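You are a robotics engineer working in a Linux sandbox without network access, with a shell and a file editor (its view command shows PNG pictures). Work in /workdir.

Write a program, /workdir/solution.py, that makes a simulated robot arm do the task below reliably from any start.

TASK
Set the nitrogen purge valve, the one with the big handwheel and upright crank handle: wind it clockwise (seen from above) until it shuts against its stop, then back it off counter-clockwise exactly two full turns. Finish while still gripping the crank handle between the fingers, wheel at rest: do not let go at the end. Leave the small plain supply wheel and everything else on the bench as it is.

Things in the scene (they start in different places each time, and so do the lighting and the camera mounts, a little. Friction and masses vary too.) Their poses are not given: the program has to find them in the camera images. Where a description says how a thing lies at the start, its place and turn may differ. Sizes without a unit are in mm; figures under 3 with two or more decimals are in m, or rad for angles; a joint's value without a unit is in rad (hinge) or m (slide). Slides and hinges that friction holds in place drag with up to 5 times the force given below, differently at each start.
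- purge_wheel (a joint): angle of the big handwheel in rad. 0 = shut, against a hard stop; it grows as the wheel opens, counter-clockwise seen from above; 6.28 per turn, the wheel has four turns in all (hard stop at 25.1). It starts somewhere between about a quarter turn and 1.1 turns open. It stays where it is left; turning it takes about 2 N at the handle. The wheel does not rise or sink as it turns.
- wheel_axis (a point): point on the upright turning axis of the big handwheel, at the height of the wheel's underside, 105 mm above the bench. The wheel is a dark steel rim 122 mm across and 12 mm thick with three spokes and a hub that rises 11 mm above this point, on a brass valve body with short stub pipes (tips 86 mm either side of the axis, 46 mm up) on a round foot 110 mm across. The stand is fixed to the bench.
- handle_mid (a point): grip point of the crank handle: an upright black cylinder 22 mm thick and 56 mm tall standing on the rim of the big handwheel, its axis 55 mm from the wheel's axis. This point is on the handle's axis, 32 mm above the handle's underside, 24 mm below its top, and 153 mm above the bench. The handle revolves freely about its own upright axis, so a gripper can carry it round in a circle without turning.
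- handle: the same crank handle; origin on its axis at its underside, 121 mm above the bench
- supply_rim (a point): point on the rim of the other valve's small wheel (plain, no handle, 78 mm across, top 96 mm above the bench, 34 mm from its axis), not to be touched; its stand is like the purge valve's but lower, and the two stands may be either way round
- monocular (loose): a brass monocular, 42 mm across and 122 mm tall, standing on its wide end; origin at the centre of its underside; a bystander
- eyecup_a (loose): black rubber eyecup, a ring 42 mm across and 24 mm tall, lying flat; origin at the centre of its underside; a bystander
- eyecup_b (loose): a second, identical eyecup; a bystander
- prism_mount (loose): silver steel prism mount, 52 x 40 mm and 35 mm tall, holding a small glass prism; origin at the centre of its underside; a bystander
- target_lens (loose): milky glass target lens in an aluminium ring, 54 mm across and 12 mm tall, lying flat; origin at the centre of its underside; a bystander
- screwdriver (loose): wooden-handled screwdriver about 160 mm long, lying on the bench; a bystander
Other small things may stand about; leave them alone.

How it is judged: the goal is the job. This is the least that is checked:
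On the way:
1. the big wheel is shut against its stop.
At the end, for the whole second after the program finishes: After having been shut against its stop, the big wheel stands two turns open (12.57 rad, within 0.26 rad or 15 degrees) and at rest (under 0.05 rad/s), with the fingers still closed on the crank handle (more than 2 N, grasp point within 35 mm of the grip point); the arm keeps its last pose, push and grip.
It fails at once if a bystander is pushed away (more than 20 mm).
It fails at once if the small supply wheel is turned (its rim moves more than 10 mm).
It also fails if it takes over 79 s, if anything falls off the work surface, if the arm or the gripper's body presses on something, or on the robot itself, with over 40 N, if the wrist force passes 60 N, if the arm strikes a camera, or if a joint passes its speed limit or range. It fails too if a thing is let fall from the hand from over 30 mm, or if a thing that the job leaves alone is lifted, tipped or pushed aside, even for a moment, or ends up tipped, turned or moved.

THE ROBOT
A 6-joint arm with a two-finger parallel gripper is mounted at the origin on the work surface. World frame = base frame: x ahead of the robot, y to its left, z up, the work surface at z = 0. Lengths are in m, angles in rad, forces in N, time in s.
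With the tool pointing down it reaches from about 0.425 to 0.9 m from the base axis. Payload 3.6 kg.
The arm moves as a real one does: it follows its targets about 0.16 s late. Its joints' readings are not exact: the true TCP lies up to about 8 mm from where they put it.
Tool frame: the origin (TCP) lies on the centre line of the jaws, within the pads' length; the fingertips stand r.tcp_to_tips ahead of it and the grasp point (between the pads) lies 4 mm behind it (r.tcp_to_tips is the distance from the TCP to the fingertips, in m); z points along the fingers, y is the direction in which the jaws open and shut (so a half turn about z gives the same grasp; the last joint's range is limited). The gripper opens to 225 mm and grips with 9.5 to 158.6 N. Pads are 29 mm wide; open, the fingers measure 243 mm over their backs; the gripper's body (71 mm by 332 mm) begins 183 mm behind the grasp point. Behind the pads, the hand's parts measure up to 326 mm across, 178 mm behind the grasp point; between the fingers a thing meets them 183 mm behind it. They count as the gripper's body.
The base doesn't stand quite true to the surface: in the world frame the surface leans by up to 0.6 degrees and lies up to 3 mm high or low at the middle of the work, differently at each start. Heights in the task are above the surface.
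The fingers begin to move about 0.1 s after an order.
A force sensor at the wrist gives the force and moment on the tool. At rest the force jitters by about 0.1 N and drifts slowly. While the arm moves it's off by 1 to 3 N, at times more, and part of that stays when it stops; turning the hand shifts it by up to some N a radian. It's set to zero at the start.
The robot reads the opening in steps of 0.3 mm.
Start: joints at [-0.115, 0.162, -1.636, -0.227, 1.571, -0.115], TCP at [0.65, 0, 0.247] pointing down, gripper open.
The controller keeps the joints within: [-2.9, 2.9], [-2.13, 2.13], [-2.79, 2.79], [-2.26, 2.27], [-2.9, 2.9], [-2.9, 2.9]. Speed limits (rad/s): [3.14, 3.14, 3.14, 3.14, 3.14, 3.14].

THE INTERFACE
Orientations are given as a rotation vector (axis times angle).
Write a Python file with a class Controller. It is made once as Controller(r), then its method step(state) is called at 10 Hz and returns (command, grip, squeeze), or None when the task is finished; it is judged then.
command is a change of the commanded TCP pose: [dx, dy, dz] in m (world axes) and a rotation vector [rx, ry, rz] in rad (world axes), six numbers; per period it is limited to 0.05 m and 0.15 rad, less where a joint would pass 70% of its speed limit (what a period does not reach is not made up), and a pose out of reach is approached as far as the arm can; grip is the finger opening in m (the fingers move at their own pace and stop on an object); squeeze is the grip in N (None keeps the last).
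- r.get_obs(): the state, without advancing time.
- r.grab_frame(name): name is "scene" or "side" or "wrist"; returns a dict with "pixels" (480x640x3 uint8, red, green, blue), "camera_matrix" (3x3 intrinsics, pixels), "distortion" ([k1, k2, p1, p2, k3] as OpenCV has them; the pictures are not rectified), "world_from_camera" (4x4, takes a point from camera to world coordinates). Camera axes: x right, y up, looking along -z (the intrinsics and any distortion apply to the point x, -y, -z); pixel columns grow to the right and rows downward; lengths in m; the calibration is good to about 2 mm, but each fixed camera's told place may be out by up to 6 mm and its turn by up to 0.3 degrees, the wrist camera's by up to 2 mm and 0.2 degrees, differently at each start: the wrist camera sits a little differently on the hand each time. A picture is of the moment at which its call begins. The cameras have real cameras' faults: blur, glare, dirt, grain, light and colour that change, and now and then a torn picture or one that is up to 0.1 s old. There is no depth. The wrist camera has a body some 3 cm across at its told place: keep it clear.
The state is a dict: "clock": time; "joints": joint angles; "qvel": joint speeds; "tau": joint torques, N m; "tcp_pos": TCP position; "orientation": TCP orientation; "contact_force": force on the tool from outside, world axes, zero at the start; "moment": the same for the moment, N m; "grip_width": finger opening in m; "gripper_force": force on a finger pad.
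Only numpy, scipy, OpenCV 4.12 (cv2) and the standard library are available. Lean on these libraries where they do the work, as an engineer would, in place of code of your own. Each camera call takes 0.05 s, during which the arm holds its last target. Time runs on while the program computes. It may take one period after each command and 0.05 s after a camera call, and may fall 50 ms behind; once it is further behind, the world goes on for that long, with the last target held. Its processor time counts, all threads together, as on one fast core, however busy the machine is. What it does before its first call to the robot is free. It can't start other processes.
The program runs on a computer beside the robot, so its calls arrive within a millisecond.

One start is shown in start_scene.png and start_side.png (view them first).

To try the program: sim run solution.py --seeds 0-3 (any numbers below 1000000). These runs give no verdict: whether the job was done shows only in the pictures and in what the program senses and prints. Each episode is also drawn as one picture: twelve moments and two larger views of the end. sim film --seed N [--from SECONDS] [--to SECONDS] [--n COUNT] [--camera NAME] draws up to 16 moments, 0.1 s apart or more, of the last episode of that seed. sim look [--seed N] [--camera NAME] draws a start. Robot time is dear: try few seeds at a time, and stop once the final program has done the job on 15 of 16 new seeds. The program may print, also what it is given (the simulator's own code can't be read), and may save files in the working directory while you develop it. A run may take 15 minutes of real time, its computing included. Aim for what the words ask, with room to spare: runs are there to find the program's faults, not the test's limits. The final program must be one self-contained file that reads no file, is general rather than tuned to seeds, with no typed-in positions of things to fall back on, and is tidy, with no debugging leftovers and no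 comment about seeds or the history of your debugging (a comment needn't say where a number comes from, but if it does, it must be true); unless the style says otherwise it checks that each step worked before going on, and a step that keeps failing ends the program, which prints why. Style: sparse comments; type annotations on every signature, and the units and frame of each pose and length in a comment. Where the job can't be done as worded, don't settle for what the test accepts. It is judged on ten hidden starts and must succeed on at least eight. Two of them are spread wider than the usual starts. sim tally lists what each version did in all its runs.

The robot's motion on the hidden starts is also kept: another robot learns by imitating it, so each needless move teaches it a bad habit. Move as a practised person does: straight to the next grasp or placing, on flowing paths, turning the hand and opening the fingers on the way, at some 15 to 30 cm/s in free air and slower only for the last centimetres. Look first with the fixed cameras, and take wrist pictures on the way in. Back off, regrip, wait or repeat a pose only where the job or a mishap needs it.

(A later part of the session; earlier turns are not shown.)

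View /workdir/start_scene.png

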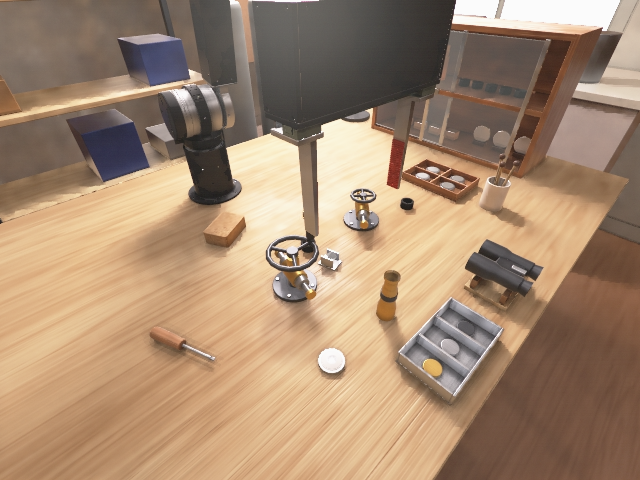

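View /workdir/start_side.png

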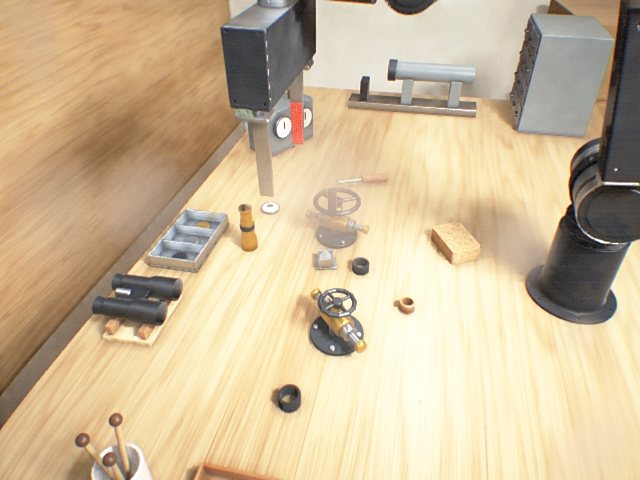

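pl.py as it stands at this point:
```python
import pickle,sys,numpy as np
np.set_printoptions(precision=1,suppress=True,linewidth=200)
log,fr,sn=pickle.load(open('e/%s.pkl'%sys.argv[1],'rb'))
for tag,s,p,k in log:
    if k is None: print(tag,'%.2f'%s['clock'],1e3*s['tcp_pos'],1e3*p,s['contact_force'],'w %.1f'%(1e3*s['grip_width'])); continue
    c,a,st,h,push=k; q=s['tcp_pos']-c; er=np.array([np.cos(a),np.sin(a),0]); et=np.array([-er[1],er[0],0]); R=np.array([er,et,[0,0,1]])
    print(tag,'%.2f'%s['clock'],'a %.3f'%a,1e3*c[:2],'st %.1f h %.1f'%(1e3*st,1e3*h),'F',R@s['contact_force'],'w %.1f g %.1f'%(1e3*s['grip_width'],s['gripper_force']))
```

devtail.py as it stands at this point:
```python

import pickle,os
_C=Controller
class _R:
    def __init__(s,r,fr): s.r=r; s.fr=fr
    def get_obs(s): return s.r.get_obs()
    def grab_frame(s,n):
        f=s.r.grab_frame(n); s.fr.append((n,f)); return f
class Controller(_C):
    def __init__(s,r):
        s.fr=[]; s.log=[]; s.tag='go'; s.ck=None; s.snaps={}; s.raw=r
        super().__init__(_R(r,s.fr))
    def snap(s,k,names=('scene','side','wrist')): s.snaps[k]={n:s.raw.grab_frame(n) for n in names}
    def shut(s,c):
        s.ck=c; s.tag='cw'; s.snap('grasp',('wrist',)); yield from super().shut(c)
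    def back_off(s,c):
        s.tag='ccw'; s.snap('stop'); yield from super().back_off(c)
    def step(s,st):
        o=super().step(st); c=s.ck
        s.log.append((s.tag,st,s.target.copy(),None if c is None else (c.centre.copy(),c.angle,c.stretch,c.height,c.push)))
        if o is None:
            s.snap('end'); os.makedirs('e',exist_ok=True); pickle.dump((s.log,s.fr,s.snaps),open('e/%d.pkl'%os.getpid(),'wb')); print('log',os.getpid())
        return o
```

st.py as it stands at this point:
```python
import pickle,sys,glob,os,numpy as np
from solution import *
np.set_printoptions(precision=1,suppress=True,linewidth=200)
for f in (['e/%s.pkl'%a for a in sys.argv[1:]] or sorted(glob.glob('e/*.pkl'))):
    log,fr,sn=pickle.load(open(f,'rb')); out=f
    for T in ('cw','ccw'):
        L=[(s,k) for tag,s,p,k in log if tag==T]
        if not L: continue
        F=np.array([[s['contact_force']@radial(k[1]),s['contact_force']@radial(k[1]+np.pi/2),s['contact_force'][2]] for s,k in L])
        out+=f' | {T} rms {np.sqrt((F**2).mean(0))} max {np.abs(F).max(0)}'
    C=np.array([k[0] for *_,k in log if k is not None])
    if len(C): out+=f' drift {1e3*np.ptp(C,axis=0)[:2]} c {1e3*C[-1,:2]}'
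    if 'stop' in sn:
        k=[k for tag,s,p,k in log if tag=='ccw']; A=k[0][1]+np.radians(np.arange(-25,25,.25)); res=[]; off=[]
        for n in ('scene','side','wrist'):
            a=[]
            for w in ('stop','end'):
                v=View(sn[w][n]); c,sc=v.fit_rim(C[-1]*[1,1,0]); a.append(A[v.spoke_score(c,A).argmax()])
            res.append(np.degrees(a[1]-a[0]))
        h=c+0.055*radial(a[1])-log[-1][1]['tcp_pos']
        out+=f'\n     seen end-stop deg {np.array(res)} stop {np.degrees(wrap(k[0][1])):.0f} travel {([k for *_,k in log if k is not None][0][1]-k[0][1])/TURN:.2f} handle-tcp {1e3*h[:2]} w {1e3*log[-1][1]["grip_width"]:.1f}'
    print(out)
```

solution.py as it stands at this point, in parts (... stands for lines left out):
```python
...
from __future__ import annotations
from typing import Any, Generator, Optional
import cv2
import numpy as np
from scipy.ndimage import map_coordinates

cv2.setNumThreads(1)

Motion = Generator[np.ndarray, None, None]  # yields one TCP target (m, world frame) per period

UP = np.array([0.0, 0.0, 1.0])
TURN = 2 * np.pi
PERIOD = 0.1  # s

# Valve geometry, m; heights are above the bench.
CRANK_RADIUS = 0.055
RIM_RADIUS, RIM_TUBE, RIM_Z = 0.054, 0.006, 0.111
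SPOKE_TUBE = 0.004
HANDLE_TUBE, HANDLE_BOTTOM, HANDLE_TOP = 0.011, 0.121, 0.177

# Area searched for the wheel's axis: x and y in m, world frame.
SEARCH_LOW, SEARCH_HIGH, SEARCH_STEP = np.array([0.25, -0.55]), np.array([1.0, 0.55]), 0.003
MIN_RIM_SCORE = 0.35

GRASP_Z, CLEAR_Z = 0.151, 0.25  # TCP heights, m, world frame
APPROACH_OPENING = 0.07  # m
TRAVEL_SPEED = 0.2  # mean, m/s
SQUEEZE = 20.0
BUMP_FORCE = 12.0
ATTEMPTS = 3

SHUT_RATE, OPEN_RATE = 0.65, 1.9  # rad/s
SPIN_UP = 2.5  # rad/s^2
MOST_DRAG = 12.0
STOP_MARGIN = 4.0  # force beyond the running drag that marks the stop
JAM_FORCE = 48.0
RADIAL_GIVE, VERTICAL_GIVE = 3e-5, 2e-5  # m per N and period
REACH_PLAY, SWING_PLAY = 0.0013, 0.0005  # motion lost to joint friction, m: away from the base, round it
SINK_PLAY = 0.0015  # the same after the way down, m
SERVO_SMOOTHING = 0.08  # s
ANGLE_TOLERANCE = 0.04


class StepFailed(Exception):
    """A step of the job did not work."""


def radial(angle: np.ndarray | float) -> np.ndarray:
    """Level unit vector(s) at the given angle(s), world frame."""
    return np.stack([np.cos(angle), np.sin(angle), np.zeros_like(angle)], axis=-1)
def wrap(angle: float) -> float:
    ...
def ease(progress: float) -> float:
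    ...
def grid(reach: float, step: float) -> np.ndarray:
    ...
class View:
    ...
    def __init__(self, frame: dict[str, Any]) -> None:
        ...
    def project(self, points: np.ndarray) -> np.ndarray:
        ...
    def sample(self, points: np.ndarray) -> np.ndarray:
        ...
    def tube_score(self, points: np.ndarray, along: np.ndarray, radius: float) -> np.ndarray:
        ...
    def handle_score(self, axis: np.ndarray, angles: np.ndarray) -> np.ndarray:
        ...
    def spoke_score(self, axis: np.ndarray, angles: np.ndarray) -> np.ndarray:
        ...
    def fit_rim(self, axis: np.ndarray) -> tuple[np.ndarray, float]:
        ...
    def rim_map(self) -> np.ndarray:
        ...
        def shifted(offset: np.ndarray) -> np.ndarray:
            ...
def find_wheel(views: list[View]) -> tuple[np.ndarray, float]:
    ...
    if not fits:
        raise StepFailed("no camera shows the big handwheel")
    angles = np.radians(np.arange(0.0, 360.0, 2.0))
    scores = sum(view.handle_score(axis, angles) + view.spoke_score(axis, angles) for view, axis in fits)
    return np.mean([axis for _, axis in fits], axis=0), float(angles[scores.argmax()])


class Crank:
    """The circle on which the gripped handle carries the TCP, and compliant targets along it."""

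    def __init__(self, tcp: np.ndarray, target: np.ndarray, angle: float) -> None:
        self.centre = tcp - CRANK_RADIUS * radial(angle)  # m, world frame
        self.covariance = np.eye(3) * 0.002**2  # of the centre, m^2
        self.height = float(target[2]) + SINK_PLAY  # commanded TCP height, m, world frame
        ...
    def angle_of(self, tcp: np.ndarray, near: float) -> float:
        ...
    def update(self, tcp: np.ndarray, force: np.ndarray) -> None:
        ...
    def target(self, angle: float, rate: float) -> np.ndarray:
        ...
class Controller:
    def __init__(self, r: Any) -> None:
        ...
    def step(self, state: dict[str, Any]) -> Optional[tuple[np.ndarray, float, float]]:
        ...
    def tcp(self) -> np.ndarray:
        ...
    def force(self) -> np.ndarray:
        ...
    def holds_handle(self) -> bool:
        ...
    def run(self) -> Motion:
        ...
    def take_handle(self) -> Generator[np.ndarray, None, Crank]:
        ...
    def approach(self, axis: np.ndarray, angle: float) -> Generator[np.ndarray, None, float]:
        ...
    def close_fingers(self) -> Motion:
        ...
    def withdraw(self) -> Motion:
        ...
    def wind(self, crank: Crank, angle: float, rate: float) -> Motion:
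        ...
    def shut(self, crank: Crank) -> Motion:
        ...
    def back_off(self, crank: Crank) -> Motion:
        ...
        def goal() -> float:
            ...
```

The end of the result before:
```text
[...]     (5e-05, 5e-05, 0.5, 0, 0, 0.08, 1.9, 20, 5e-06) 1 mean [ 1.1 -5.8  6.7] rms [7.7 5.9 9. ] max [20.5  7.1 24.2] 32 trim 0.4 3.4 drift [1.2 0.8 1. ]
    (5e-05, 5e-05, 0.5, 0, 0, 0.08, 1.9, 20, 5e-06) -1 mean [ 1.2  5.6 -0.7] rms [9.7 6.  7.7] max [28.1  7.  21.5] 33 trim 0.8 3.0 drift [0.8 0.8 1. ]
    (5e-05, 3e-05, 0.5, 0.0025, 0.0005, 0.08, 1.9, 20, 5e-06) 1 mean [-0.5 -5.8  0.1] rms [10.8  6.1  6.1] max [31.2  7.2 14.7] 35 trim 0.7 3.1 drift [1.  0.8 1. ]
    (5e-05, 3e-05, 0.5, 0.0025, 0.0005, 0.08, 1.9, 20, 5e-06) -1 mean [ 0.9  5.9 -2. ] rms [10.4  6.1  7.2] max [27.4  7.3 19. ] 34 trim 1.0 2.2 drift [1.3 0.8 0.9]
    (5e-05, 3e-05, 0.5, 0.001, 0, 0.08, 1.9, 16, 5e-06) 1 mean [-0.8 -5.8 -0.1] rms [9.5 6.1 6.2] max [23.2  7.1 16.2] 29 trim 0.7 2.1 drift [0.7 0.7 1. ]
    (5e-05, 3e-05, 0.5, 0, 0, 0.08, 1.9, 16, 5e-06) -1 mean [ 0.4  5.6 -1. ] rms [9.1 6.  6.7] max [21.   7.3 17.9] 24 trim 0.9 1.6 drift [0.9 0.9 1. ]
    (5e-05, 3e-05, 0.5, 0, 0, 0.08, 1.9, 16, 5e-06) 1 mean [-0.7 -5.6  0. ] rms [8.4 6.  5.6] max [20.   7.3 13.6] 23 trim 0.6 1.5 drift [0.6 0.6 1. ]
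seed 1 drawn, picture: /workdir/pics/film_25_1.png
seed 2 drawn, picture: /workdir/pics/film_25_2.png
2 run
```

```bash
cd /workdir; rm -f tune*; python3 - <<'E'
s=open('solution.py').read()
def rep(a,b):
    global s
    assert s.count(a)==1,a
    s=s.replace(a,b)
a=s.index("GRASP_Z, CLEAR_Z"); b=s.index("class StepFailed")
s=s[:a]+'''GRASP_Z, CLEAR_Z = 0.151, 0.25  # TCP heights, m, world frame
APPROACH_OPENING = 0.065  # m
TRAVEL_SPEED = 0.2  # mean, m/s
SQUEEZE = 19.0  # N; light, so that the pads slide before the wrist is overloaded
BUMP_FORCE, JAM_FORCE = 12.0, 54.0  # N
ATTEMPTS = 3

SHUT_RATE, OPEN_RATE = 0.65, 1.9  # rad/s
SPIN_UP = 2.5  # rad/s^2
MOST_DRAG = 11.0  # N, assumed until the drag has been measured
STOP_MARGIN = 5.0  # N beyond the running drag that marks the stop
HAND_FLEX = 7e-5  # m/N, bending that the joint readings miss
GIVE, TRIM = 5e-5, 5e-6  # m/N per period: quick, fading give and slow, lasting trim
CRANKING_LIFT = 0.002  # m, takes the hand's weight off the handle
SERVO_SMOOTHING = 0.12  # s
FELT_TOLERANCE, SEEN_TOLERANCE = 0.05, 0.1  # rad


'''+s[b:]
rep("TURN = 2 * np.pi\n",'TURN = 2 * np.pi\nCAMERAS = ("scene", "side", "wrist")\n')
a=s.index("class Crank:")
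s=s[:a]+'''def spoke_turn(before: list[View], after: list[View], axis: np.ndarray, angle: float) -> Optional[float]:
    """How far the spokes, near `angle`, turned between two sets of views; None if too few show them."""
    angles = angle + np.radians(np.arange(-30.0, 30.0, 0.5))
    turns = []
    for pair in zip(before, after):
        scores = np.array([view.spoke_score(view.fit_rim(axis)[0], angles) for view in pair])
        if scores.max(axis=1).min() > MIN_SPOKE_SCORE:
            first, second = angles[scores.argmax(axis=1)]
            turns.append(second - first)
    return float(np.median(turns)) if len(turns) >= 2 else None


class Crank:
    """The circle on which the gripped handle carries the TCP, and compliant targets along it."""

    def __init__(self, tcp: np.ndarray, height: float, angle: float) -> None:
        self.centre = tcp - CRANK_RADIUS * radial(angle)  # m, world frame
        self.covariance = np.eye(3) * 0.002**2  # of the centre, m^2
        self.shape = np.array([CRANK_RADIUS, height])  # commanded radius and world z, m
        self.give = np.zeros(2)  # added to the shape, m
        self.angle = angle  # measured, not wrapped
        self.push = 0.0  # counter-clockwise force of the handle on the hand, N

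    def angle_of(self, tcp: np.ndarray, near: float) -> float:
        x, y, _ = tcp - self.centre
        return near + wrap(np.arctan2(y, x) - near)

    def update(self, tcp: np.ndarray, force: np.ndarray) -> None:
        """Refine the centre (Kalman step on the known radius) and yield to forces off the circle."""
        out = radial(self.angle_of(tcp, self.angle))
        self.covariance += np.eye(3) * 0.0001**2
        gain = self.covariance @ out / (out @ self.covariance @ out + 0.0006**2)
        self.centre += gain * ((tcp - self.centre) @ out - CRANK_RADIUS)
        self.covariance -= np.outer(gain, out @ self.covariance)
        self.angle = self.angle_of(tcp, self.angle)
        self.push = float(force @ radial(self.angle + np.pi / 2))
        binding = np.array([force @ out, force[2]])
        self.give = 0.5 * self.give + GIVE * binding
        self.shape += TRIM * binding

    def target(self, angle: float, rate: float) -> np.ndarray:
        """TCP target (m, world frame), widened by as much as the servos cut the curve at this rate."""
        radius, height = self.shape + self.give
        point = self.centre + radius * np.hypot(1, rate * SERVO_SMOOTHING) * radial(angle)
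        return np.append(point[:2], height)


class Controller:
    def __init__(self, r: Any) -> None:
        self.robot = r
        self.state: dict[str, Any] = r.get_obs()
        self.target = np.array(self.state["tcp_pos"], dtype=float)  # commanded TCP, m, world frame
        self.opening = APPROACH_OPENING  # m
        self.job = self.run()

    def step(self, state: dict[str, Any]) -> Optional[tuple[np.ndarray, float, float]]:
        self.state = state
        try:
            target = next(self.job)
        except StopIteration:
            return None
        except StepFailed as failure:
            print(f"Stopped: {failure}")
            return None
        move, self.target = target - self.target, target
        return np.append(move, np.zeros(3)), self.opening, SQUEEZE

    @property
    def tcp(self) -> np.ndarray:
        """Measured TCP position, m, world frame."""
        return np.array(self.state["tcp_pos"])

    @property
    def force(self) -> np.ndarray:
        """Outside force on the hand, N, world axes."""
        return np.array(self.state["contact_force"])

    def look(self) -> list[View]:
        return [View(self.robot.grab_frame(name)) for name in CAMERAS]

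    def holds_handle(self) -> bool:
        width_error = abs(self.state["grip_width"] - 2 * HANDLE_TUBE)  # m
        return width_error < 0.005 and self.state["gripper_force"] > SQUEEZE / 3

    def run(self) -> Motion:
        crank = yield from self.take_handle()
        yield from self.shut(crank)
        yield from self.back_off(crank)

    def take_handle(self) -> Generator[np.ndarray, None, Crank]:
        for attempt in range(1, ATTEMPTS + 1):
            try:
                angle = yield from self.approach(*find_wheel(self.look()))
                yield from self.close_fingers()
                return Crank(self.tcp, GRASP_Z + CRANKING_LIFT, angle)
            except StepFailed as failure:
                print(f"Grasp attempt {attempt}: {failure}")
                yield from self.withdraw()
        raise StepFailed("could not take hold of the crank handle")

    def approach(self, axis: np.ndarray, angle: float) -> Generator[np.ndarray, None, float]:
        """Sweep over the handle and down round it, steered by wrist pictures; returns its angle."""
        start = self.target
        goal = aim = axis + CRANK_RADIUS * radial(angle)  # m, world frame, z = 0
        travel = max(1.1, float(np.linalg.norm((goal - start)[:2])) / TRAVEL_SPEED)  # s
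        sink_from, sink_time = travel - 0.45, 1.3  # s
        sightings: list[np.ndarray] = []  # the axis, followed by the handle's angle
        pictures = 0
        for elapsed in np.arange(PERIOD, sink_from + sink_time + PERIOD / 2, PERIOD):
            if elapsed > travel + PERIOD / 2 and pictures < 3:
                pictures += 1
                view = View(self.robot.grab_frame("wrist"))
                seen, score = view.fit_rim(axis)
                if score > MIN_RIM_SCORE:
                    angles = angle + np.radians(np.arange(-10.0, 10.5, 0.5))
                    sightings.append(np.append(seen, angles[view.spoke_score(seen, angles).argmax()]))
                    best = np.median(sightings, axis=0)
                    goal = best[:3] + CRANK_RADIUS * radial(best[3])
            if elapsed > travel and self.force[2] > BUMP_FORCE:
                raise StepFailed("the fingers met something on the way down")
            aim = aim + 0.5 * (goal - aim)
            level = start[:2] + (aim - start)[:2] * ease(elapsed / travel)
            height = start[2] + (GRASP_Z - start[2]) * ease((elapsed - sink_from) / sink_time)
            yield np.append(level, height)
        if not sightings:
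            print("The wrist camera missed the wheel; grasping where it was first seen")
            return angle
        return float(np.median(sightings, axis=0)[3])

    def close_fingers(self) -> Motion:
        self.opening = 0.0
        for _ in range(10):
            yield self.target
            if self.holds_handle():
                return
        raise StepFailed(f"the fingers closed to {self.state['grip_width']:.3f} m, not on the handle")

    def withdraw(self) -> Motion:
        self.opening = APPROACH_OPENING
        start = self.tcp
        for progress in np.linspace(0.1, 1.3, 13):
            yield np.append(start[:2], start[2] + (CLEAR_Z - start[2]) * ease(progress))

    def wind(self, crank: Crank, angle: float, rate: float) -> Motion:
        """One period of cranking towards an angle, with the grip and the load checked after it."""
        yield crank.target(angle, rate)
        crank.update(self.tcp, self.force)
        if self.state["grip_width"] < HANDLE_TUBE:
            raise StepFailed("the handle slipped out of the fingers")
        if np.linalg.norm(self.force) > JAM_FORCE:
            raise StepFailed("the crank is jammed")

    def shut(self, crank: Crank) -> Motion:
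        """Wind clockwise until the wheel stalls under more than its running drag."""
        first = command = crank.angle
        rate = 0.0
        drags: list[float] = []
        last_block = np.inf  # angle at which the wheel last resisted
        while first - command < 4.2 * TURN:
            rate = min(SHUT_RATE, rate + SPIN_UP * PERIOD)
            command -= rate * PERIOD
            yield from self.wind(crank, command, rate)
            limit = (np.median(drags[-12:]) if len(drags) >= 5 else MOST_DRAG) + STOP_MARGIN
            if crank.push > limit:
                block = crank.angle
                command, rate = block - 0.05, 0.0
                yield from self.wind(crank, command, rate)
                stalled = block - crank.angle < 0.6 * SHUT_RATE * PERIOD
                if crank.push > limit and (stalled or last_block - block < 0.08):
                    print(f"Shut after {(first - crank.angle) / TURN:.2f} turns, pressing {crank.push:.0f} N")
                    return
                last_block = block
            elif first - crank.angle > 0.05 and rate == SHUT_RATE:
                drags.append(crank.push)
        raise StepFailed("the wheel did not meet its stop")

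    def back_off(self, crank: Crank) -> Motion:
        """Wind two turns counter-clockwise, so that hand and spokes are back where they were at the stop."""
        shut_views = self.look()
        shut_tcp = self.tcp + HAND_FLEX * crank.push * radial(crank.angle + np.pi / 2)  # m, world frame
        goal = crank.angle_of(shut_tcp, crank.angle) + 2 * TURN
        for _ in range(ATTEMPTS):
            yield from self.wind_to(crank, crank.centre + CRANK_RADIUS * radial(goal), goal)
            if not self.holds_handle():
                raise StepFailed("the fingers are no longer firmly on the handle")
            error = spoke_turn(shut_views, self.look(), crank.centre * [1, 1, 0], goal)
            if error is None:
                print("Opened two turns by feel; the cameras could not confirm it")
                return
            if abs(error) < SEEN_TOLERANCE:
                print(f"Opened two turns; the cameras put it {np.degrees(error):+.1f} degrees off")
                return
            goal = crank.angle - error
        raise StepFailed("the cameras do not show the wheel two turns open")

    def wind_to(self, crank: Crank, tcp: np.ndarray, near: float) -> Motion:
        """Crank until the TCP rests at `tcp` (m, world frame), on the turn that holds the angle `near`."""
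        command, rate = crank.angle, 0.0
        while abs(left := crank.angle_of(tcp, near) - command) > 0.005:
            braking = min(np.sqrt(1.5 * SPIN_UP * abs(left)), abs(left) / PERIOD)
            rate = min(OPEN_RATE, rate + SPIN_UP * PERIOD, braking)
            command += np.sign(left) * rate * PERIOD
            yield from self.wind(crank, command, rate)
        for _ in range(30):
            before = crank.angle
            yield from self.wind(crank, command, 0.0)
            if abs(crank.angle - before) < 0.003:
                left = crank.angle_of(tcp, near) - crank.angle
                if abs(left) < FELT_TOLERANCE:
                    return
                command += 0.3 * left
        raise StepFailed("the wheel did not come to rest where it should")
'''
rep("MIN_RIM_SCORE = 0.35","MIN_RIM_SCORE, MIN_SPOKE_SCORE = 0.3, 0.25")
open('solution.py','w').write(s)
d=open('devtail.py').read()
d=d.replace(" s.snap('grasp',('wrist',));","").replace(" s.snap('stop');","").replace("c.stretch,c.height","c.shape[0]+c.give[0]-.055,c.shape[1]+c.give[1]").replace("s.snap('end'); ","")
d=d.replace("        if o is None:\n","        if o is None and s.ck is not None and getattr(s,'n',0)<10:\n            s.n=getattr(s,'n',0)+1; s.tag='hold'; s.job=iter(()); return np.zeros(6),s.opening,SQUEEZE\n        if o is None:\n")
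open('devtail.py','w').write(d)
E
cat > st.py <<'E'
import pickle,sys,glob,os,numpy as np
from solution import *
np.set_printoptions(precision=1,suppress=True,linewidth=200)
for f in (['e/%s.pkl'%a for a in sys.argv[1:]] or sorted(glob.glob('e/*.pkl'))):
    log,fr,sn=pickle.load(open(f,'rb')); out=f
    for T in ('cw','ccw'):
        L=[(s,k) for tag,s,p,k in log if tag==T]
        if not L: continue
        F=np.array([[s['contact_force']@radial(k[1]),s['contact_force']@radial(k[1]+np.pi/2),s['contact_force'][2]] for s,k in L])
        out+=f' | {T} rms {np.sqrt((F**2).mean(0))} max {np.abs(F).max(0)}'
        if T=='cw': out+=f' drag {np.median(F[:,1]):.1f} dev {F[:-2,1].max()-np.median(F[:,1]):.1f} last {F[-2:,1]}'
    C=np.array([k[0] for *_,k in log if k is not None])
    if not len(C): print(out); continue
    out+=f'\n    drift {1e3*np.ptp(C,axis=0)[:2]} c {1e3*C[-1,:2]} rmin {min(np.hypot(*s["tcp_pos"][:2]) for _,s,*_ in log):.3f}'
    k=[k for tag,s,p,k in log if tag=='ccw']
    if k:
        A=k[0][1]+np.radians(np.arange(-25,25,.25)); res=[]; sc=[]
        for i in range(3):
            a=[]
            for j in (6,9):
                v=View(fr[j+i][1]); c,_=v.fit_rim(C[-1]*[1,1,0]); S=v.spoke_score(c,A); a.append(A[S.argmax()])
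            res.append(np.degrees(a[1]-a[0])); sc.append(round(float(S.max()),2))
        h=c+0.055*radial(a[1])-log[-1][1]['tcp_pos']
        H=np.array([s['tcp_pos'] for tag,s,*_ in log if tag=='hold'])
        out+=f' seen {np.array(res)} {sc} stop {np.degrees(wrap(k[0][1])):.0f} handle-tcp {1e3*h[:2]} hold rad/s {np.linalg.norm(np.diff(H,axis=0),axis=1).max()/.0055:.3f} F {log[-1][1]["contact_force"]}'
    ax,an=find_wheel([View(x[1]) for x in fr[:3]]); w=[View(x[1]).fit_rim(ax) for x in fr[3:6]]
    out+='\n    wrist '+' '.join(f'{1e3*(c-C[-1])[:2]} {s:.2f}' for c,s in w)+f' first {1e3*(ax-C[-1])[:2]}'
    print(out)
E
rm e/*; cat solution.py devtail.py > dev.py; sim run dev.py --seeds 10-15 | grep -v drawn; python3 st.py
```

```text
seed 10: ran (24.57 s, 0.17 s of it while the program computed)
  peaks (forces smoothed over 0.04 s; joint_speed as a share of its limit): {'wrist_N': 29.18, 'joint_speed': 0.09}
  printed:
    Shut after 1.08 turns, pressing 23 N
    Opened two turns; the cameras put it +0.0 degrees off
    log 12127
seed 11: ran (21.21 s, 0.21 s of it while the program computed)
  peaks (forces smoothed over 0.04 s; joint_speed as a share of its limit): {'wrist_N': 36.14, 'joint_speed': 0.12}
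  printed:
    Shut after 0.79 turns, pressing 24 N
    Opened two turns; the cameras put it +0.5 degrees off
    log 12131
seed 12: ran (23.77 s, 0.17 s of it while the program computed)
  peaks (forces smoothed over 0.04 s; joint_speed as a share of its limit): {'wrist_N': 28.53, 'joint_speed': 0.11}
  printed:
    Shut after 0.99 turns, pressing 23 N
    Opened two turns; the cameras put it +0.0 degrees off
    log 12130
seed 13: ran (24.47 s, 0.17 s of it while the program computed)
  peaks (forces smoothed over 0.04 s; joint_speed as a share of its limit): {'wrist_N': 32.07, 'joint_speed': 0.14}
  printed:
    Shut after 1.10 turns, pressing 29 N
    Opened two turns; the cameras put it -2.8 degrees off
    log 12132
seed 14: ran (20.65 s, 0.15 s of it while the program computed)
  peaks (forces smoothed over 0.04 s; joint_speed as a share of its limit): {'wrist_N': 30.57, 'joint_speed': 0.11}
  printed:
    Shut after 0.74 turns, pressing 22 N
    Opened two turns; the cameras put it -2.0 degrees off
    log 13877
seed 15: ran (25.55 s, 0.15 s of it while the program computed)
  peaks (forces smoothed over 0.04 s; joint_speed as a share of its limit): {'wrist_N': 28.4, 'joint_speed': 0.15}
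  printed:
    Shut after 1.10 turns, pressing 21 N
    Opened two turns; the cameras put it -1.0 degrees off
    log 14102
6 run
e/12127.pkl | cw rms [7.6 7.6 6.1] max [28.2 21.5 20.9] drag 7.5 dev 0.5 last [ 7.3 21.5] | ccw rms [7.4 8.2 4.9] max [23.  23.2 13.4]
    drift [2.5 2. ] c [573.5 124.9] rmin 0.532 seen [-0.2 -1.   0.2] [0.5, 0.88, 0.57] stop -28 handle-tcp [3.4 1.9] hold rad/s 0.007 F [-2.3 -7.3 -1.6]
    wrist [1.5 2.3] 0.70 [2.  1.8] 0.60 [1.5 0.8] 0.53 first [5.  1.8]
e/12130.pkl | cw rms [7.  7.  4.6] max [21.6 19.4 21. ] drag 6.9 dev 0.5 last [ 6.8 19.4] | ccw rms [8.3 7.5 5.7] max [20.  22.7 20.5]
    drift [1.1 1. ] c [ 582.9 -142.6] rmin 0.545 seen [ 0.  -3.8  0. ] [0.29, 0.6, 0.26] stop -19 handle-tcp [-1.1 -3. ] hold rad/s 0.005 F [ 3.1 -8.  -2.1]
    wrist [-0.5  0.6] 0.65 [-0.   0.1] 0.49 [-0.   0.1] 0.48 first [ 3.5 -4.4]
e/12131.pkl | cw rms [9.5 3.4 8.4] max [31.4 20.5 15.1] drag 2.5 dev 1.1 last [ 2.4 20.5] | ccw rms [7.4 5.5 5.1] max [23.7 24.6 17.8]
    drift [5.  2.7] c [608.2 222.1] rmin 0.593 seen [0.7 0.5 1.5] [0.26, 0.87, 0.61] stop -43 handle-tcp [ 7.2 -2.9] hold rad/s 0.020 F [ 4.3 -6.3  0.7]
    wrist [ 4.4 -2.4] 0.65 [ 4.4 -2.4] 0.68 [ 4.4 -2.4] 0.69 first [ 9.9 -7.4]
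e/12132.pkl | cw rms [10.8  3.   8.6] max [30.3 22.9 20.3] drag 2.0 dev 1.0 last [ 2.  22.9] | ccw rms [13.3  4.1  8.9] max [28.8 29.2 24.6]
    drift [2.9 2.6] c [461.3 -89. ] rmin 0.416 seen [ -3.7  -1.7 -18. ] [0.44, 0.86, 0.14] stop -4 handle-tcp [  0.3 -14.5] hold rad/s 0.004 F [17.  -3.3 -4.5]
    wrist [ 1.5 -1. ] 0.58 [ 2. -2.] 0.64 [ 2. -2.] 0.65 first [ 1. -5.]
e/13877.pkl | cw rms [6.  5.3 5.7] max [22.  11.6 13.6] drag 5.3 dev 0.8 last [ 5.5 11.6] | ccw rms [8.6 6.6 5.9] max [20.8 21.9 18.2]
    drift [1.5 0.9] c [ 619.8 -115.7] rmin 0.576 seen [-0.5 -1.7 -3. ] [0.93, 0.88, 0.51] stop 22 handle-tcp [ 1.7 -1.8] hold rad/s 0.005 F [ 3.1 -4.4  4.6]
    wrist [0.2 0.8] 0.57 [0.7 0.3] 0.60 [0.7 0.3] 0.60 first [ 2.2 -2.7]
e/14102.pkl | cw rms [8.3 7.1 7.1] max [26.4 24.6 16.2] drag 6.2 dev 18.4 last [23.4 22.4] | ccw rms [8.2 7.1 8.3] max [23.5 21.2 21.6]
    drift [5.6 2.9] c [471.3 239.2] rmin 0.474 seen [-0.5 -1.  -1.3] [0.43, 0.93, 0.42] stop -43 handle-tcp [5.3 2.2] hold rad/s 0.004 F [-0.9 -7.   4.2]
    wrist [4.9 2.3] 0.58 [4.9 2.3] 0.49 [4.9 2.3] 0.51 first [ 8.9 -2.7]
```

```bash
cd /workdir; python3 pl.py 14102 | cut -c1-90 | awk 'NR>24&&NR<40 || NR>128&&NR<165 || NR%6==0'; echo; python3 pl.py 12131 | cut -c1-90 | awk 'NR>24&&NR<34 || NR>98&&NR<125 || NR%5==0 || NR>180'
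```

```text
go 0.80 [628.1  44.2 246.1] [598.2 103.5 246. ] [ 0.1 -0.4  0.6] w 176.7
go 1.40 [555.2 191.3 243.6] [536.5 227.6 228.1] [-0.9  1.2  0.6] w 95.8
go 2.15 [532.3 235.  191.5] [531.1 235.6 167. ] [-0.5  0.6  0.7] w 64.9
go 2.75 [531.2 235.7 152.1] [531.  235.7 151.2] [-0.4  0.3  0.5] w 56.6
go 2.85 [531.4 235.7 152. ] [531.  235.7 151.2] [-0.2  0.3  0.5] w 43.8
go 2.95 [531.4 235.8 151.9] [531.  235.7 151.2] [-0.3  0.3  0.5] w 30.3
cw 3.05 a 6.178 [476.8 241.1] st 0.0 h 153.0 F [ 1.3 -2.6  2.9] w 21.7 g 19.0
cw 3.15 a 6.178 [476.8 241.1] st 0.0 h 153.1 F [ 0.6 -2.8  2.7] w 21.7 g 19.0
cw 3.25 a 6.178 [476.8 241.1] st 0.1 h 153.2 F [ 0.7 -2.8  2.8] w 21.7 g 19.0
cw 3.35 a 6.175 [476.8 241.1] st -0.2 h 153.4 F [-3.4  5.3  4.1] w 21.7 g 19.0
cw 3.45 a 6.133 [476.9 241.1] st -0.0 h 153.2 F [ 0.7  6.5 -0.4] w 21.7 g 19.0
cw 3.55 a 6.067 [476.8 241.1] st 0.3 h 152.9 F [ 6.3  6.6 -4.4] w 21.7 g 19.0
cw 3.65 a 5.998 [476.8 241.1] st 0.7 h 152.7 F [ 9.7  6.8 -4.3] w 21.7 g 19.0
cw 3.75 a 5.931 [476.8 241. ] st 1.0 h 152.8 F [11.1  6.4 -1.4] w 21.7 g 19.0
cw 3.85 a 5.866 [476.8 240.8] st 1.2 h 152.9 F [11.2  6.6 -0. ] w 21.7 g 19.0
cw 3.95 a 5.800 [476.8 240.6] st 1.3 h 153.0 F [11.6  6.3  0.7] w 21.7 g 19.0
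cw 4.05 a 5.731 [476.8 240.4] st 1.4 h 153.0 F [11.7  6.2 -0. ] w 21.7 g 19.0
cw 4.15 a 5.661 [476.8 240.2] st 1.4 h 153.0 F [10.4  6.3  0.2] w 21.7 g 19.0
cw 4.25 a 5.591 [476.7 240.1] st 1.4 h 153.0 F [9.8 6.4 0.2] w 21.7 g 19.0
cw 4.55 a 5.381 [476.7 239.7] st 1.4 h 153.1 F [8.5 6.4 0.7] w 21.7 g 19.0
cw 5.15 a 4.978 [476.6 239.5] st 1.4 h 152.9 F [ 5.8  5.9 -1.1] w 21.7 g 19.0
cw 5.75 a 4.609 [476.4 239.3] st 0.3 h 152.4 F [-1.9  5.8 -4.8] w 21.7 g 19.0
cw 6.35 a 4.225 [476.5 239.3] st 0.7 h 152.4 F [ 0.3  6.1 -3.7] w 21.7 g 19.0
cw 6.95 a 3.837 [476.5 239.4] st 1.1 h 152.6 F [3.8 5.7 0.1] w 21.7 g 19.0
cw 7.55 a 3.440 [476.4 239.4] st -0.2 h 152.5 F [-18.5   6.   -5.3] w 21.7 g 19.0
cw 8.15 a 3.084 [475.8 239.6] st -0.7 h 153.2 F [-12.6   6.3  -1.4] w 21.7 g 18.9
cw 8.75 a 2.711 [476.  239.4] st -0.3 h 154.3 F [-4.5  6.3 10.9] w 21.7 g 18.9
cw 9.35 a 2.326 [476.2 239. ] st 0.4 h 155.0 F [ 2.1  6.  13.5] w 21.7 g 19.0
cw 9.95 a 1.935 [476.2 238.6] st 0.6 h 155.2 F [ 1.5  5.9 11.5] w 21.7 g 19.0
cw 10.55 a 1.555 [476.1 238.6] st 0.3 h 155.1 F [2.2 6.4 8.1] w 21.7 g 19.0
cw 11.15 a 1.166 [476.  238.5] st 0.8 h 154.8 F [5.7 6.2 2.7] w 21.7 g 19.0
cw 11.75 a 0.777 [475.9 238.4] st 1.9 h 154.2 F [13.8  6.1 -3. ] w 21.7 g 19.0
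cw 12.35 a 0.361 [475.7 238.4] st 2.8 h 153.7 F [14.3  6.3 -6. ] w 21.7 g 19.0
cw 12.95 a -0.040 [476.  238.3] st 2.1 h 153.7 F [13.1  5.9 -8. ] w 21.7 g 19.0
cw 13.25 a -0.240 [476.  238.4] st 1.8 h 154.4 F [5.1 5.7 1.2] w 21.7 g 19.0
cw 13.35 a -0.313 [476.  238.4] st 2.0 h 154.1 F [ 8.8  5.6 -4.2] w 21.7 g 19.0
cw 13.45 a -0.388 [475.9 238.5] st 2.1 h 154.0 F [ 8.7  5.8 -3.4] w 21.7 g 19.0
cw 13.55 a -0.457 [475.9 238.5] st 2.1 h 154.0 F [ 6.3  5.6 -1.9] w 21.7 g 19.0
cw 13.65 a -0.524 [475.9 238.5] st 2.1 h 154.1 F [ 5.8  6.1 -0.9] w 21.7 g 19.0
cw 13.75 a -0.592 [475.9 238.6] st 2.1 h 154.0 F [ 6.6  6.1 -1.7] w 21.7 g 19.0
cw 13.85 a -0.663 [475.8 238.6] st 2.1 h 154.0 F [ 6.3  6.  -1.8] w 21.7 g 19.0
cw 13.95 a -0.711 [475.8 238.9] st 1.8 h 153.5 F [ -0.   24.6 -12. ] w 21.7 g 18.9
cw 14.05 a -0.752 [475.5 239.4] st 1.3 h 153.3 F [-5.9 23.4 -8.2] w 21.7 g 18.9
cw 14.15 a -0.756 [475.3 239.9] st 1.0 h 153.2 F [ -6.7  22.4 -10.3] w 21.7 g 18.9
ccw 14.25 a -0.758 [475.2 240.2] st 0.8 h 153.0 F [ -7.1  21.2 -11.4] w 21.7 g 18.9
ccw 14.50 a -0.757 [475.1 240.4] st 0.6 h 153.5 F [-8.3 18.9 -0.1] w 21.7 g 18.9
ccw 14.60 a -0.757 [474.9 240.7] st 1.1 h 153.8 F [ 2.5 13.3  1.4] w 21.7 g 18.9
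ccw 14.70 a -0.743 [474.8 240.8] st 0.9 h 154.6 F [-5.5 -8.1 13.4] w 21.7 g 18.9
ccw 14.80 a -0.679 [474.7 241. ] st 0.8 h 154.8 F [-6.7 -6.9  8.3] w 21.7 g 18.9
ccw 14.90 a -0.590 [474.5 241. ] st 0.7 h 154.7 F [-6.3 -7.   3.7] w 21.7 g 18.9
ccw 15.00 a -0.478 [474.2 241. ] st 0.7 h 154.6 F [-5.5 -6.8  3.2] w 21.7 g 18.9
ccw 15.10 a -0.334 [473.9 240.9] st 0.6 h 154.6 F [-6.6 -7.1  5. ] w 21.7 g 18.9
ccw 15.20 a -0.163 [473.5 240.7] st 0.4 h 154.8 F [-9.1 -7.   6.4] w 21.7 g 18.9
ccw 15.30 a 0.021 [473.2 240.5] st 0.2 h 154.9 F [-9.7 -7.2  7.1] w 21.7 g 18.9
ccw 15.40 a 0.207 [472.8 240.1] st 0.4 h 154.8 F [-5.8 -6.6  3.7] w 21.7 g 18.9
ccw 15.50 a 0.398 [472.5 239.8] st 0.8 h 154.3 F [ 1.6 -6.6 -3.6] w 21.7 g 18.9
ccw 15.60 a 0.591 [472.4 239.5] st 0.5 h 154.3 F [-8.1 -5.4  1.4] w 21.7 g 18.9
ccw 15.70 a 0.739 [472.3 239.4] st -0.4 h 155.0 F [-22.1  -7.2  13.1] w 21.7 g 19.0
ccw 15.80 a 0.925 [472.3 239.3] st -0.1 h 154.9 F [-6.1 -6.   5.1] w 21.7 g 19.0
ccw 15.90 a 1.137 [472.2 239. ] st 0.7 h 154.4 F [ 6.3 -6.7 -5.1] w 21.7 g 19.1
ccw 16.00 a 1.350 [472.2 238.8] st 1.1 h 154.2 F [ 5.  -6.3 -1.7] w 21.7 g 19.1
ccw 16.10 a 1.548 [472.2 238.8] st 1.2 h 154.3 F [ 2.5 -6.3  0.5] w 21.7 g 19.0
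ccw 16.20 a 1.743 [472.3 238.7] st 1.1 h 154.3 F [ 1.4 -6.7 -0.1] w 21.7 g 19.0
ccw 16.30 a 1.939 [472.3 238.7] st 1.2 h 154.2 F [ 2.7 -6.9 -2.1] w 21.7 g 19.0
ccw 16.40 a 2.134 [472.2 238.8] st 0.8 h 153.9 F [-6.3 -6.6 -5.3] w 21.7 g 19.0
ccw 16.50 a 2.323 [472.1 238.9] st 0.1 h 153.5 F [-13.1  -6.3 -11.4] w 21.7 g 19.0
ccw 16.60 a 2.505 [472.  238.9] st -0.1 h 153.0 F [-10.7  -5.8 -14.6] w 21.7 g 19.0
ccw 16.70 a 2.682 [471.9 238.9] st 0.1 h 152.9 F [ -5.2  -6.9 -12.5] w 21.7 g 19.0
ccw 16.80 a 2.860 [471.9 238.9] st 0.3 h 153.0 F [-3.3 -6.5 -9. ] w 21.7 g 19.0
ccw 16.90 a 3.041 [471.8 238.9] st 0.4 h 153.1 F [-1.6 -6.3 -7.3] w 21.7 g 19.0
ccw 17.30 a 3.776 [471.7 238.8] st -0.2 h 153.0 F [-18.6  -6.  -11.6] w 21.7 g 19.0
ccw 17.90 a 4.875 [471.6 239.2] st 1.1 h 155.1 F [ 5.5 -6.8  8.2] w 21.7 g 18.9
ccw 18.50 a 6.033 [471.5 239.2] st 1.7 h 154.4 F [11.1 -6.2 -1.4] w 21.7 g 19.0
ccw 19.10 a 7.193 [471.3 239.2] st 0.0 h 155.6 F [-12.5  -6.7  13.6] w 21.7 g 18.9
ccw 19.70 a 8.405 [471.4 238.7] st 0.5 h 154.0 F [-8.5 -6.4 -5.7] w 21.7 g 19.0
ccw 20.30 a 9.501 [471.3 238.8] st 0.3 h 153.1 F [-3.2 -6.9 -7.5] w 21.7 g 19.0
ccw 20.90 a 10.579 [471.4 238.9] st 0.4 h 155.3 F [ 4.9 -5.9 18.2] w 21.7 g 19.0
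ccw 21.50 a 11.544 [471.3 239.2] st 0.6 h 155.2 F [-0.8 -5.8  8.1] w 21.7 g 19.0
ccw 22.10 a 11.790 [471.3 239.2] st 1.1 h 155.2 F [ 3.5 -6.   6.2] w 21.7 g 19.0
ccw 22.70 a 11.824 [471.3 239.2] st 1.3 h 155.2 F [ 3.9 -6.2  4.9] w 21.7 g 19.0
hold 23.45 a 11.866 [471.3 239.2] st 1.4 h 155.2 F [ 3.9 -5.7  4.3] w 21.7 g 19.0
hold 24.05 a 11.866 [471.3 239.2] st 1.4 h 155.2 F [ 3.9 -5.9  4.4] w 21.7 g 19.0

go 0.76 [641.9  23.6 247. ] [624.2  72.2 246. ] [ 0.  -1.4 -0.6] w 190.2
go 1.26 [605.4 127.4 244.5] [592.  163.1 229.1] [-0.9  1.8  1.5] w 122.7
go 1.91 [586.9 170.5 201.5] [585.1 171.9 177.3] [ 0.1 -0.1  0.6] w 64.9
go 2.41 [585.  172.1 157.8] [584.8 172.3 151.4] [ 0.3 -0.6 -0.1] w 64.9
cw 2.91 a 4.180 [613.1 220.3] st 0.0 h 153.0 F [-5.6  1.  -4.1] w 21.7 g 19.0
cw 3.01 a 4.179 [613.1 220.4] st -0.2 h 152.8 F [-4.1  1.6 -4.1] w 21.7 g 19.0
cw 3.11 a 4.174 [613.2 220.4] st 0.0 h 152.7 F [ 2.7  2.8 -2.4] w 21.7 g 19.0
cw 3.21 a 4.160 [613.2 220.5] st 0.4 h 153.7 F [ 6.8  3.7 14.8] w 21.7 g 19.0
cw 3.31 a 4.118 [613.2 220.5] st 0.7 h 154.2 F [ 8.4  3.2 14.7] w 21.7 g 19.0
cw 3.41 a 4.058 [613.1 220.5] st 0.9 h 154.2 F [9.1 3.  9.4] w 21.7 g 19.0
cw 3.51 a 3.996 [612.8 220.7] st 1.0 h 154.0 F [10.   3.1  7.1] w 21.7 g 19.0
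cw 3.61 a 3.934 [612.3 220.9] st 1.2 h 154.1 F [10.   3.2  7.8] w 21.7 g 19.0
cw 3.71 a 3.870 [611.9 221.1] st 1.2 h 154.2 F [9.4 2.4 9.3] w 21.7 g 19.0
cw 3.91 a 3.734 [611.1 221.6] st 1.1 h 154.2 F [7.  2.5 8.4] w 21.7 g 19.0
cw 4.41 a 3.387 [610.3 222.2] st 0.6 h 154.1 F [-2.8  2.7  3.1] w 21.7 g 19.0
cw 4.91 a 3.081 [609.4 223. ] st -1.2 h 153.7 F [-3.9  2.3  9.9] w 21.7 g 19.0
cw 5.41 a 2.751 [609.6 222.7] st -0.7 h 153.3 F [-3.2  3.   1.6] w 21.7 g 19.0
cw 5.91 a 2.396 [609.8 222.2] st -0.6 h 152.1 F [ -3.2   2.  -12. ] w 21.7 g 19.0
cw 6.41 a 2.052 [609.8 221.9] st -0.6 h 151.6 F [ -2.    2.5 -13. ] w 21.7 g 19.0
cw 6.91 a 1.727 [609.8 221.8] st -1.3 h 151.5 F [-12.8   1.8 -10. ] w 21.7 g 19.0
cw 7.41 a 1.427 [609.9 221.9] st -2.0 h 151.5 F [-11.    2.6  -8.8] w 21.7 g 19.0
cw 7.91 a 1.118 [609.9 221.9] st -2.0 h 151.4 F [-8.9  2.4 -7.5] w 21.7 g 19.0
cw 8.41 a 0.819 [609.9 221.9] st -2.0 h 151.3 F [-7.1  2.3 -6.8] w 21.7 g 19.0
cw 8.91 a 0.486 [609.8 221.9] st -1.2 h 150.8 F [  4.3   2.2 -10.4] w 21.7 g 19.0
cw 9.41 a 0.132 [610.  221.8] st -2.6 h 152.1 F [-19.3   2.5   8.8] w 21.7 g 19.0
cw 9.91 a -0.198 [610.1 221.8] st -1.3 h 151.7 F [ 7.1  1.8 -2.2] w 21.7 g 19.0
cw 10.31 a -0.476 [610.  221.9] st -1.1 h 151.9 F [ 5.7  2.3 -1. ] w 21.7 g 19.0
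cw 10.41 a -0.542 [610.  221.9] st -1.0 h 151.8 F [ 4.3  2.2 -0.1] w 21.7 g 19.0
cw 10.51 a -0.606 [610. 222.] st -1.0 h 151.9 F [4.1 2.8 0.6] w 21.7 g 19.0
cw 10.61 a -0.671 [610. 222.] st -1.0 h 151.9 F [ 5.1  2.4 -0.1] w 21.7 g 19.0
cw 10.71 a -0.728 [609.9 222.1] st -0.9 h 151.2 F [  5.3  20.5 -11.2] w 21.7 g 19.0
ccw 10.81 a -0.755 [609.8 222.3] st -1.0 h 150.8 F [  3.2  24.5 -12.4] w 21.7 g 18.9
ccw 11.06 a -0.757 [609.8 222.5] st -1.0 h 150.6 F [  3.4  24.5 -13. ] w 21.7 g 18.9
ccw 11.16 a -0.759 [609.7 222.7] st -1.0 h 150.4 F [  3.3  24.6 -12.6] w 21.7 g 18.9
ccw 11.26 a -0.745 [609.6 222.7] st -1.3 h 151.1 F [-2.5  2.2  2.1] w 21.7 g 18.9
ccw 11.36 a -0.685 [609.6 222.8] st -1.9 h 151.6 F [-9.2 -2.5  4.2] w 21.7 g 18.9
ccw 11.46 a -0.603 [609.5 222.8] st -1.9 h 151.6 F [-5.3 -2.8  0.3] w 21.7 g 19.0
ccw 11.56 a -0.506 [609.4 222.8] st -1.8 h 151.5 F [-2.6 -4.  -2.8] w 21.7 g 19.0
ccw 11.66 a -0.361 [609.3 222.8] st -1.7 h 151.3 F [-1.  -3.7 -4. ] w 21.7 g 18.9
ccw 11.76 a -0.174 [609.1 222.7] st -1.7 h 151.4 F [-1.9 -3.  -1. ] w 21.7 g 18.9
ccw 11.86 a 0.027 [608.9 222.6] st -1.9 h 151.6 F [-6.4 -2.4  2.6] w 21.7 g 19.0
ccw 11.96 a 0.221 [608.8 222.4] st -2.0 h 151.7 F [-5.7 -2.8  1.6] w 21.7 g 19.0
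ccw 12.06 a 0.410 [608.6 222.3] st -2.1 h 151.6 F [-6.4 -2.5 -1.2] w 21.7 g 19.0
ccw 12.16 a 0.566 [608.7 222.3] st -3.0 h 152.3 F [-21.6  -2.5  12.3] w 21.7 g 19.0
ccw 12.26 a 0.733 [608.6 222.2] st -2.8 h 152.6 F [-7.5 -3.4 12. ] w 21.7 g 19.0
ccw 12.36 a 0.928 [608.5 222. ] st -1.9 h 152.2 F [ 6.2 -3.4 -0.6] w 21.7 g 19.0
ccw 12.46 a 1.140 [608.5 221.8] st -1.4 h 151.8 F [ 7.2 -2.5 -1.9] w 21.7 g 19.0
ccw 12.56 a 1.333 [608.5 221.7] st -1.2 h 151.8 F [ 5.2 -2.6  0.1] w 21.7 g 19.0
ccw 12.66 a 1.520 [608.5 221.6] st -1.1 h 151.8 F [ 6.1 -2.7  0.4] w 21.7 g 19.0
ccw 12.76 a 1.710 [608.5 221.6] st -1.0 h 151.8 F [ 5.9 -2.8  0.8] w 21.7 g 19.0
ccw 12.86 a 1.901 [608.6 221.5] st -1.0 h 151.8 F [ 5.8 -3.1  1.5] w 21.7 g 19.0
ccw 12.96 a 2.093 [608.5 221.6] st -1.6 h 151.8 F [-5.9 -3.1 -0. ] w 21.7 g 19.0
ccw 13.06 a 2.287 [608.4 221.7] st -1.8 h 151.7 F [-5.1 -2.4 -1.4] w 21.7 g 19.0
ccw 13.56 a 3.242 [608.4 221.7] st -0.8 h 152.3 F [ 7.2 -2.4  5.2] w 21.7 g 19.0
ccw 14.06 a 4.185 [608.3 221.7] st -1.3 h 151.6 F [ 8.4 -3.1  0.5] w 21.7 g 19.0
ccw 14.56 a 5.175 [608.4 222. ] st -1.9 h 151.7 F [-9.  -2.8  1. ] w 21.7 g 19.0
ccw 15.06 a 6.089 [608.4 221.9] st -1.8 h 151.6 F [ 0.2 -3.  -3.1] w 21.7 g 19.0
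ccw 15.56 a 7.011 [608.4 222. ] st -3.1 h 152.9 F [-15.2  -3.1  17.8] w 21.7 g 19.0
ccw 16.06 a 7.997 [608.4 221.6] st -1.3 h 152.0 F [ 4.3 -3.2  1.3] w 21.7 g 19.0
ccw 16.56 a 8.935 [608.2 221.7] st -1.8 h 151.9 F [ 2.  -2.9  2. ] w 21.7 g 19.0
ccw 17.06 a 9.887 [608.3 221.7] st -1.5 h 152.2 F [-3.8 -2.   0.8] w 21.7 g 19.0
ccw 17.56 a 10.845 [608.3 222. ] st -1.1 h 151.7 F [ 5.2 -2.5 -2.2] w 21.7 g 19.0
ccw 18.06 a 11.602 [608.3 222. ] st -2.0 h 151.7 F [-4.1 -2.4 -1.9] w 21.7 g 19.0
ccw 18.56 a 11.862 [608.2 222.1] st -1.1 h 151.5 F [ 5.1 -2.1 -1.5] w 21.7 g 19.0
ccw 18.66 a 11.865 [608.2 222.1] st -1.1 h 151.6 F [ 4.5 -2.2 -1.6] w 21.7 g 19.0
ccw 18.76 a 11.866 [608.2 222.1] st -1.1 h 151.6 F [ 4.2 -2.1 -0.8] w 21.7 g 19.0
hold 19.01 a 11.866 [608.2 222.1] st -1.1 h 151.6 F [ 4.2 -2.2  1.4] w 21.7 g 19.0
hold 19.11 a 11.866 [608.2 222.1] st -1.1 h 151.6 F [ 6.4 -2.5  1.1] w 21.7 g 19.0
hold 19.21 a 11.866 [608.2 222.1] st -1.1 h 151.6 F [ 7.2 -2.   0.8] w 21.7 g 19.0
hold 19.31 a 11.866 [608.2 222.1] st -1.1 h 151.6 F [ 7.3 -2.4  0.7] w 21.7 g 19.0
hold 19.41 a 11.866 [608.2 222.1] st -1.1 h 151.6 F [ 7.1 -2.1  0.6] w 21.7 g 19.0
hold 19.51 a 11.866 [608.2 222.1] st -1.1 h 151.6 F [ 7.1 -2.5  0.6] w 21.7 g 19.0
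hold 19.61 a 11.866 [608.2 222.1] st -1.1 h 151.6 F [ 7.3 -2.2  0.8] w 21.7 g 19.0
hold 19.71 a 11.866 [608.2 222.1] st -1.1 h 151.6 F [ 7.1 -2.4  0.8] w 21.7 g 19.0
hold 19.81 a 11.866 [608.2 222.1] st -1.1 h 151.6 F [ 7.2 -2.   0.6] w 21.7 g 19.0
hold 19.91 a 11.866 [608.2 222.1] st -1.1 h 151.6 F [ 7.3 -2.1  0.7] w 21.7 g 19.0
```

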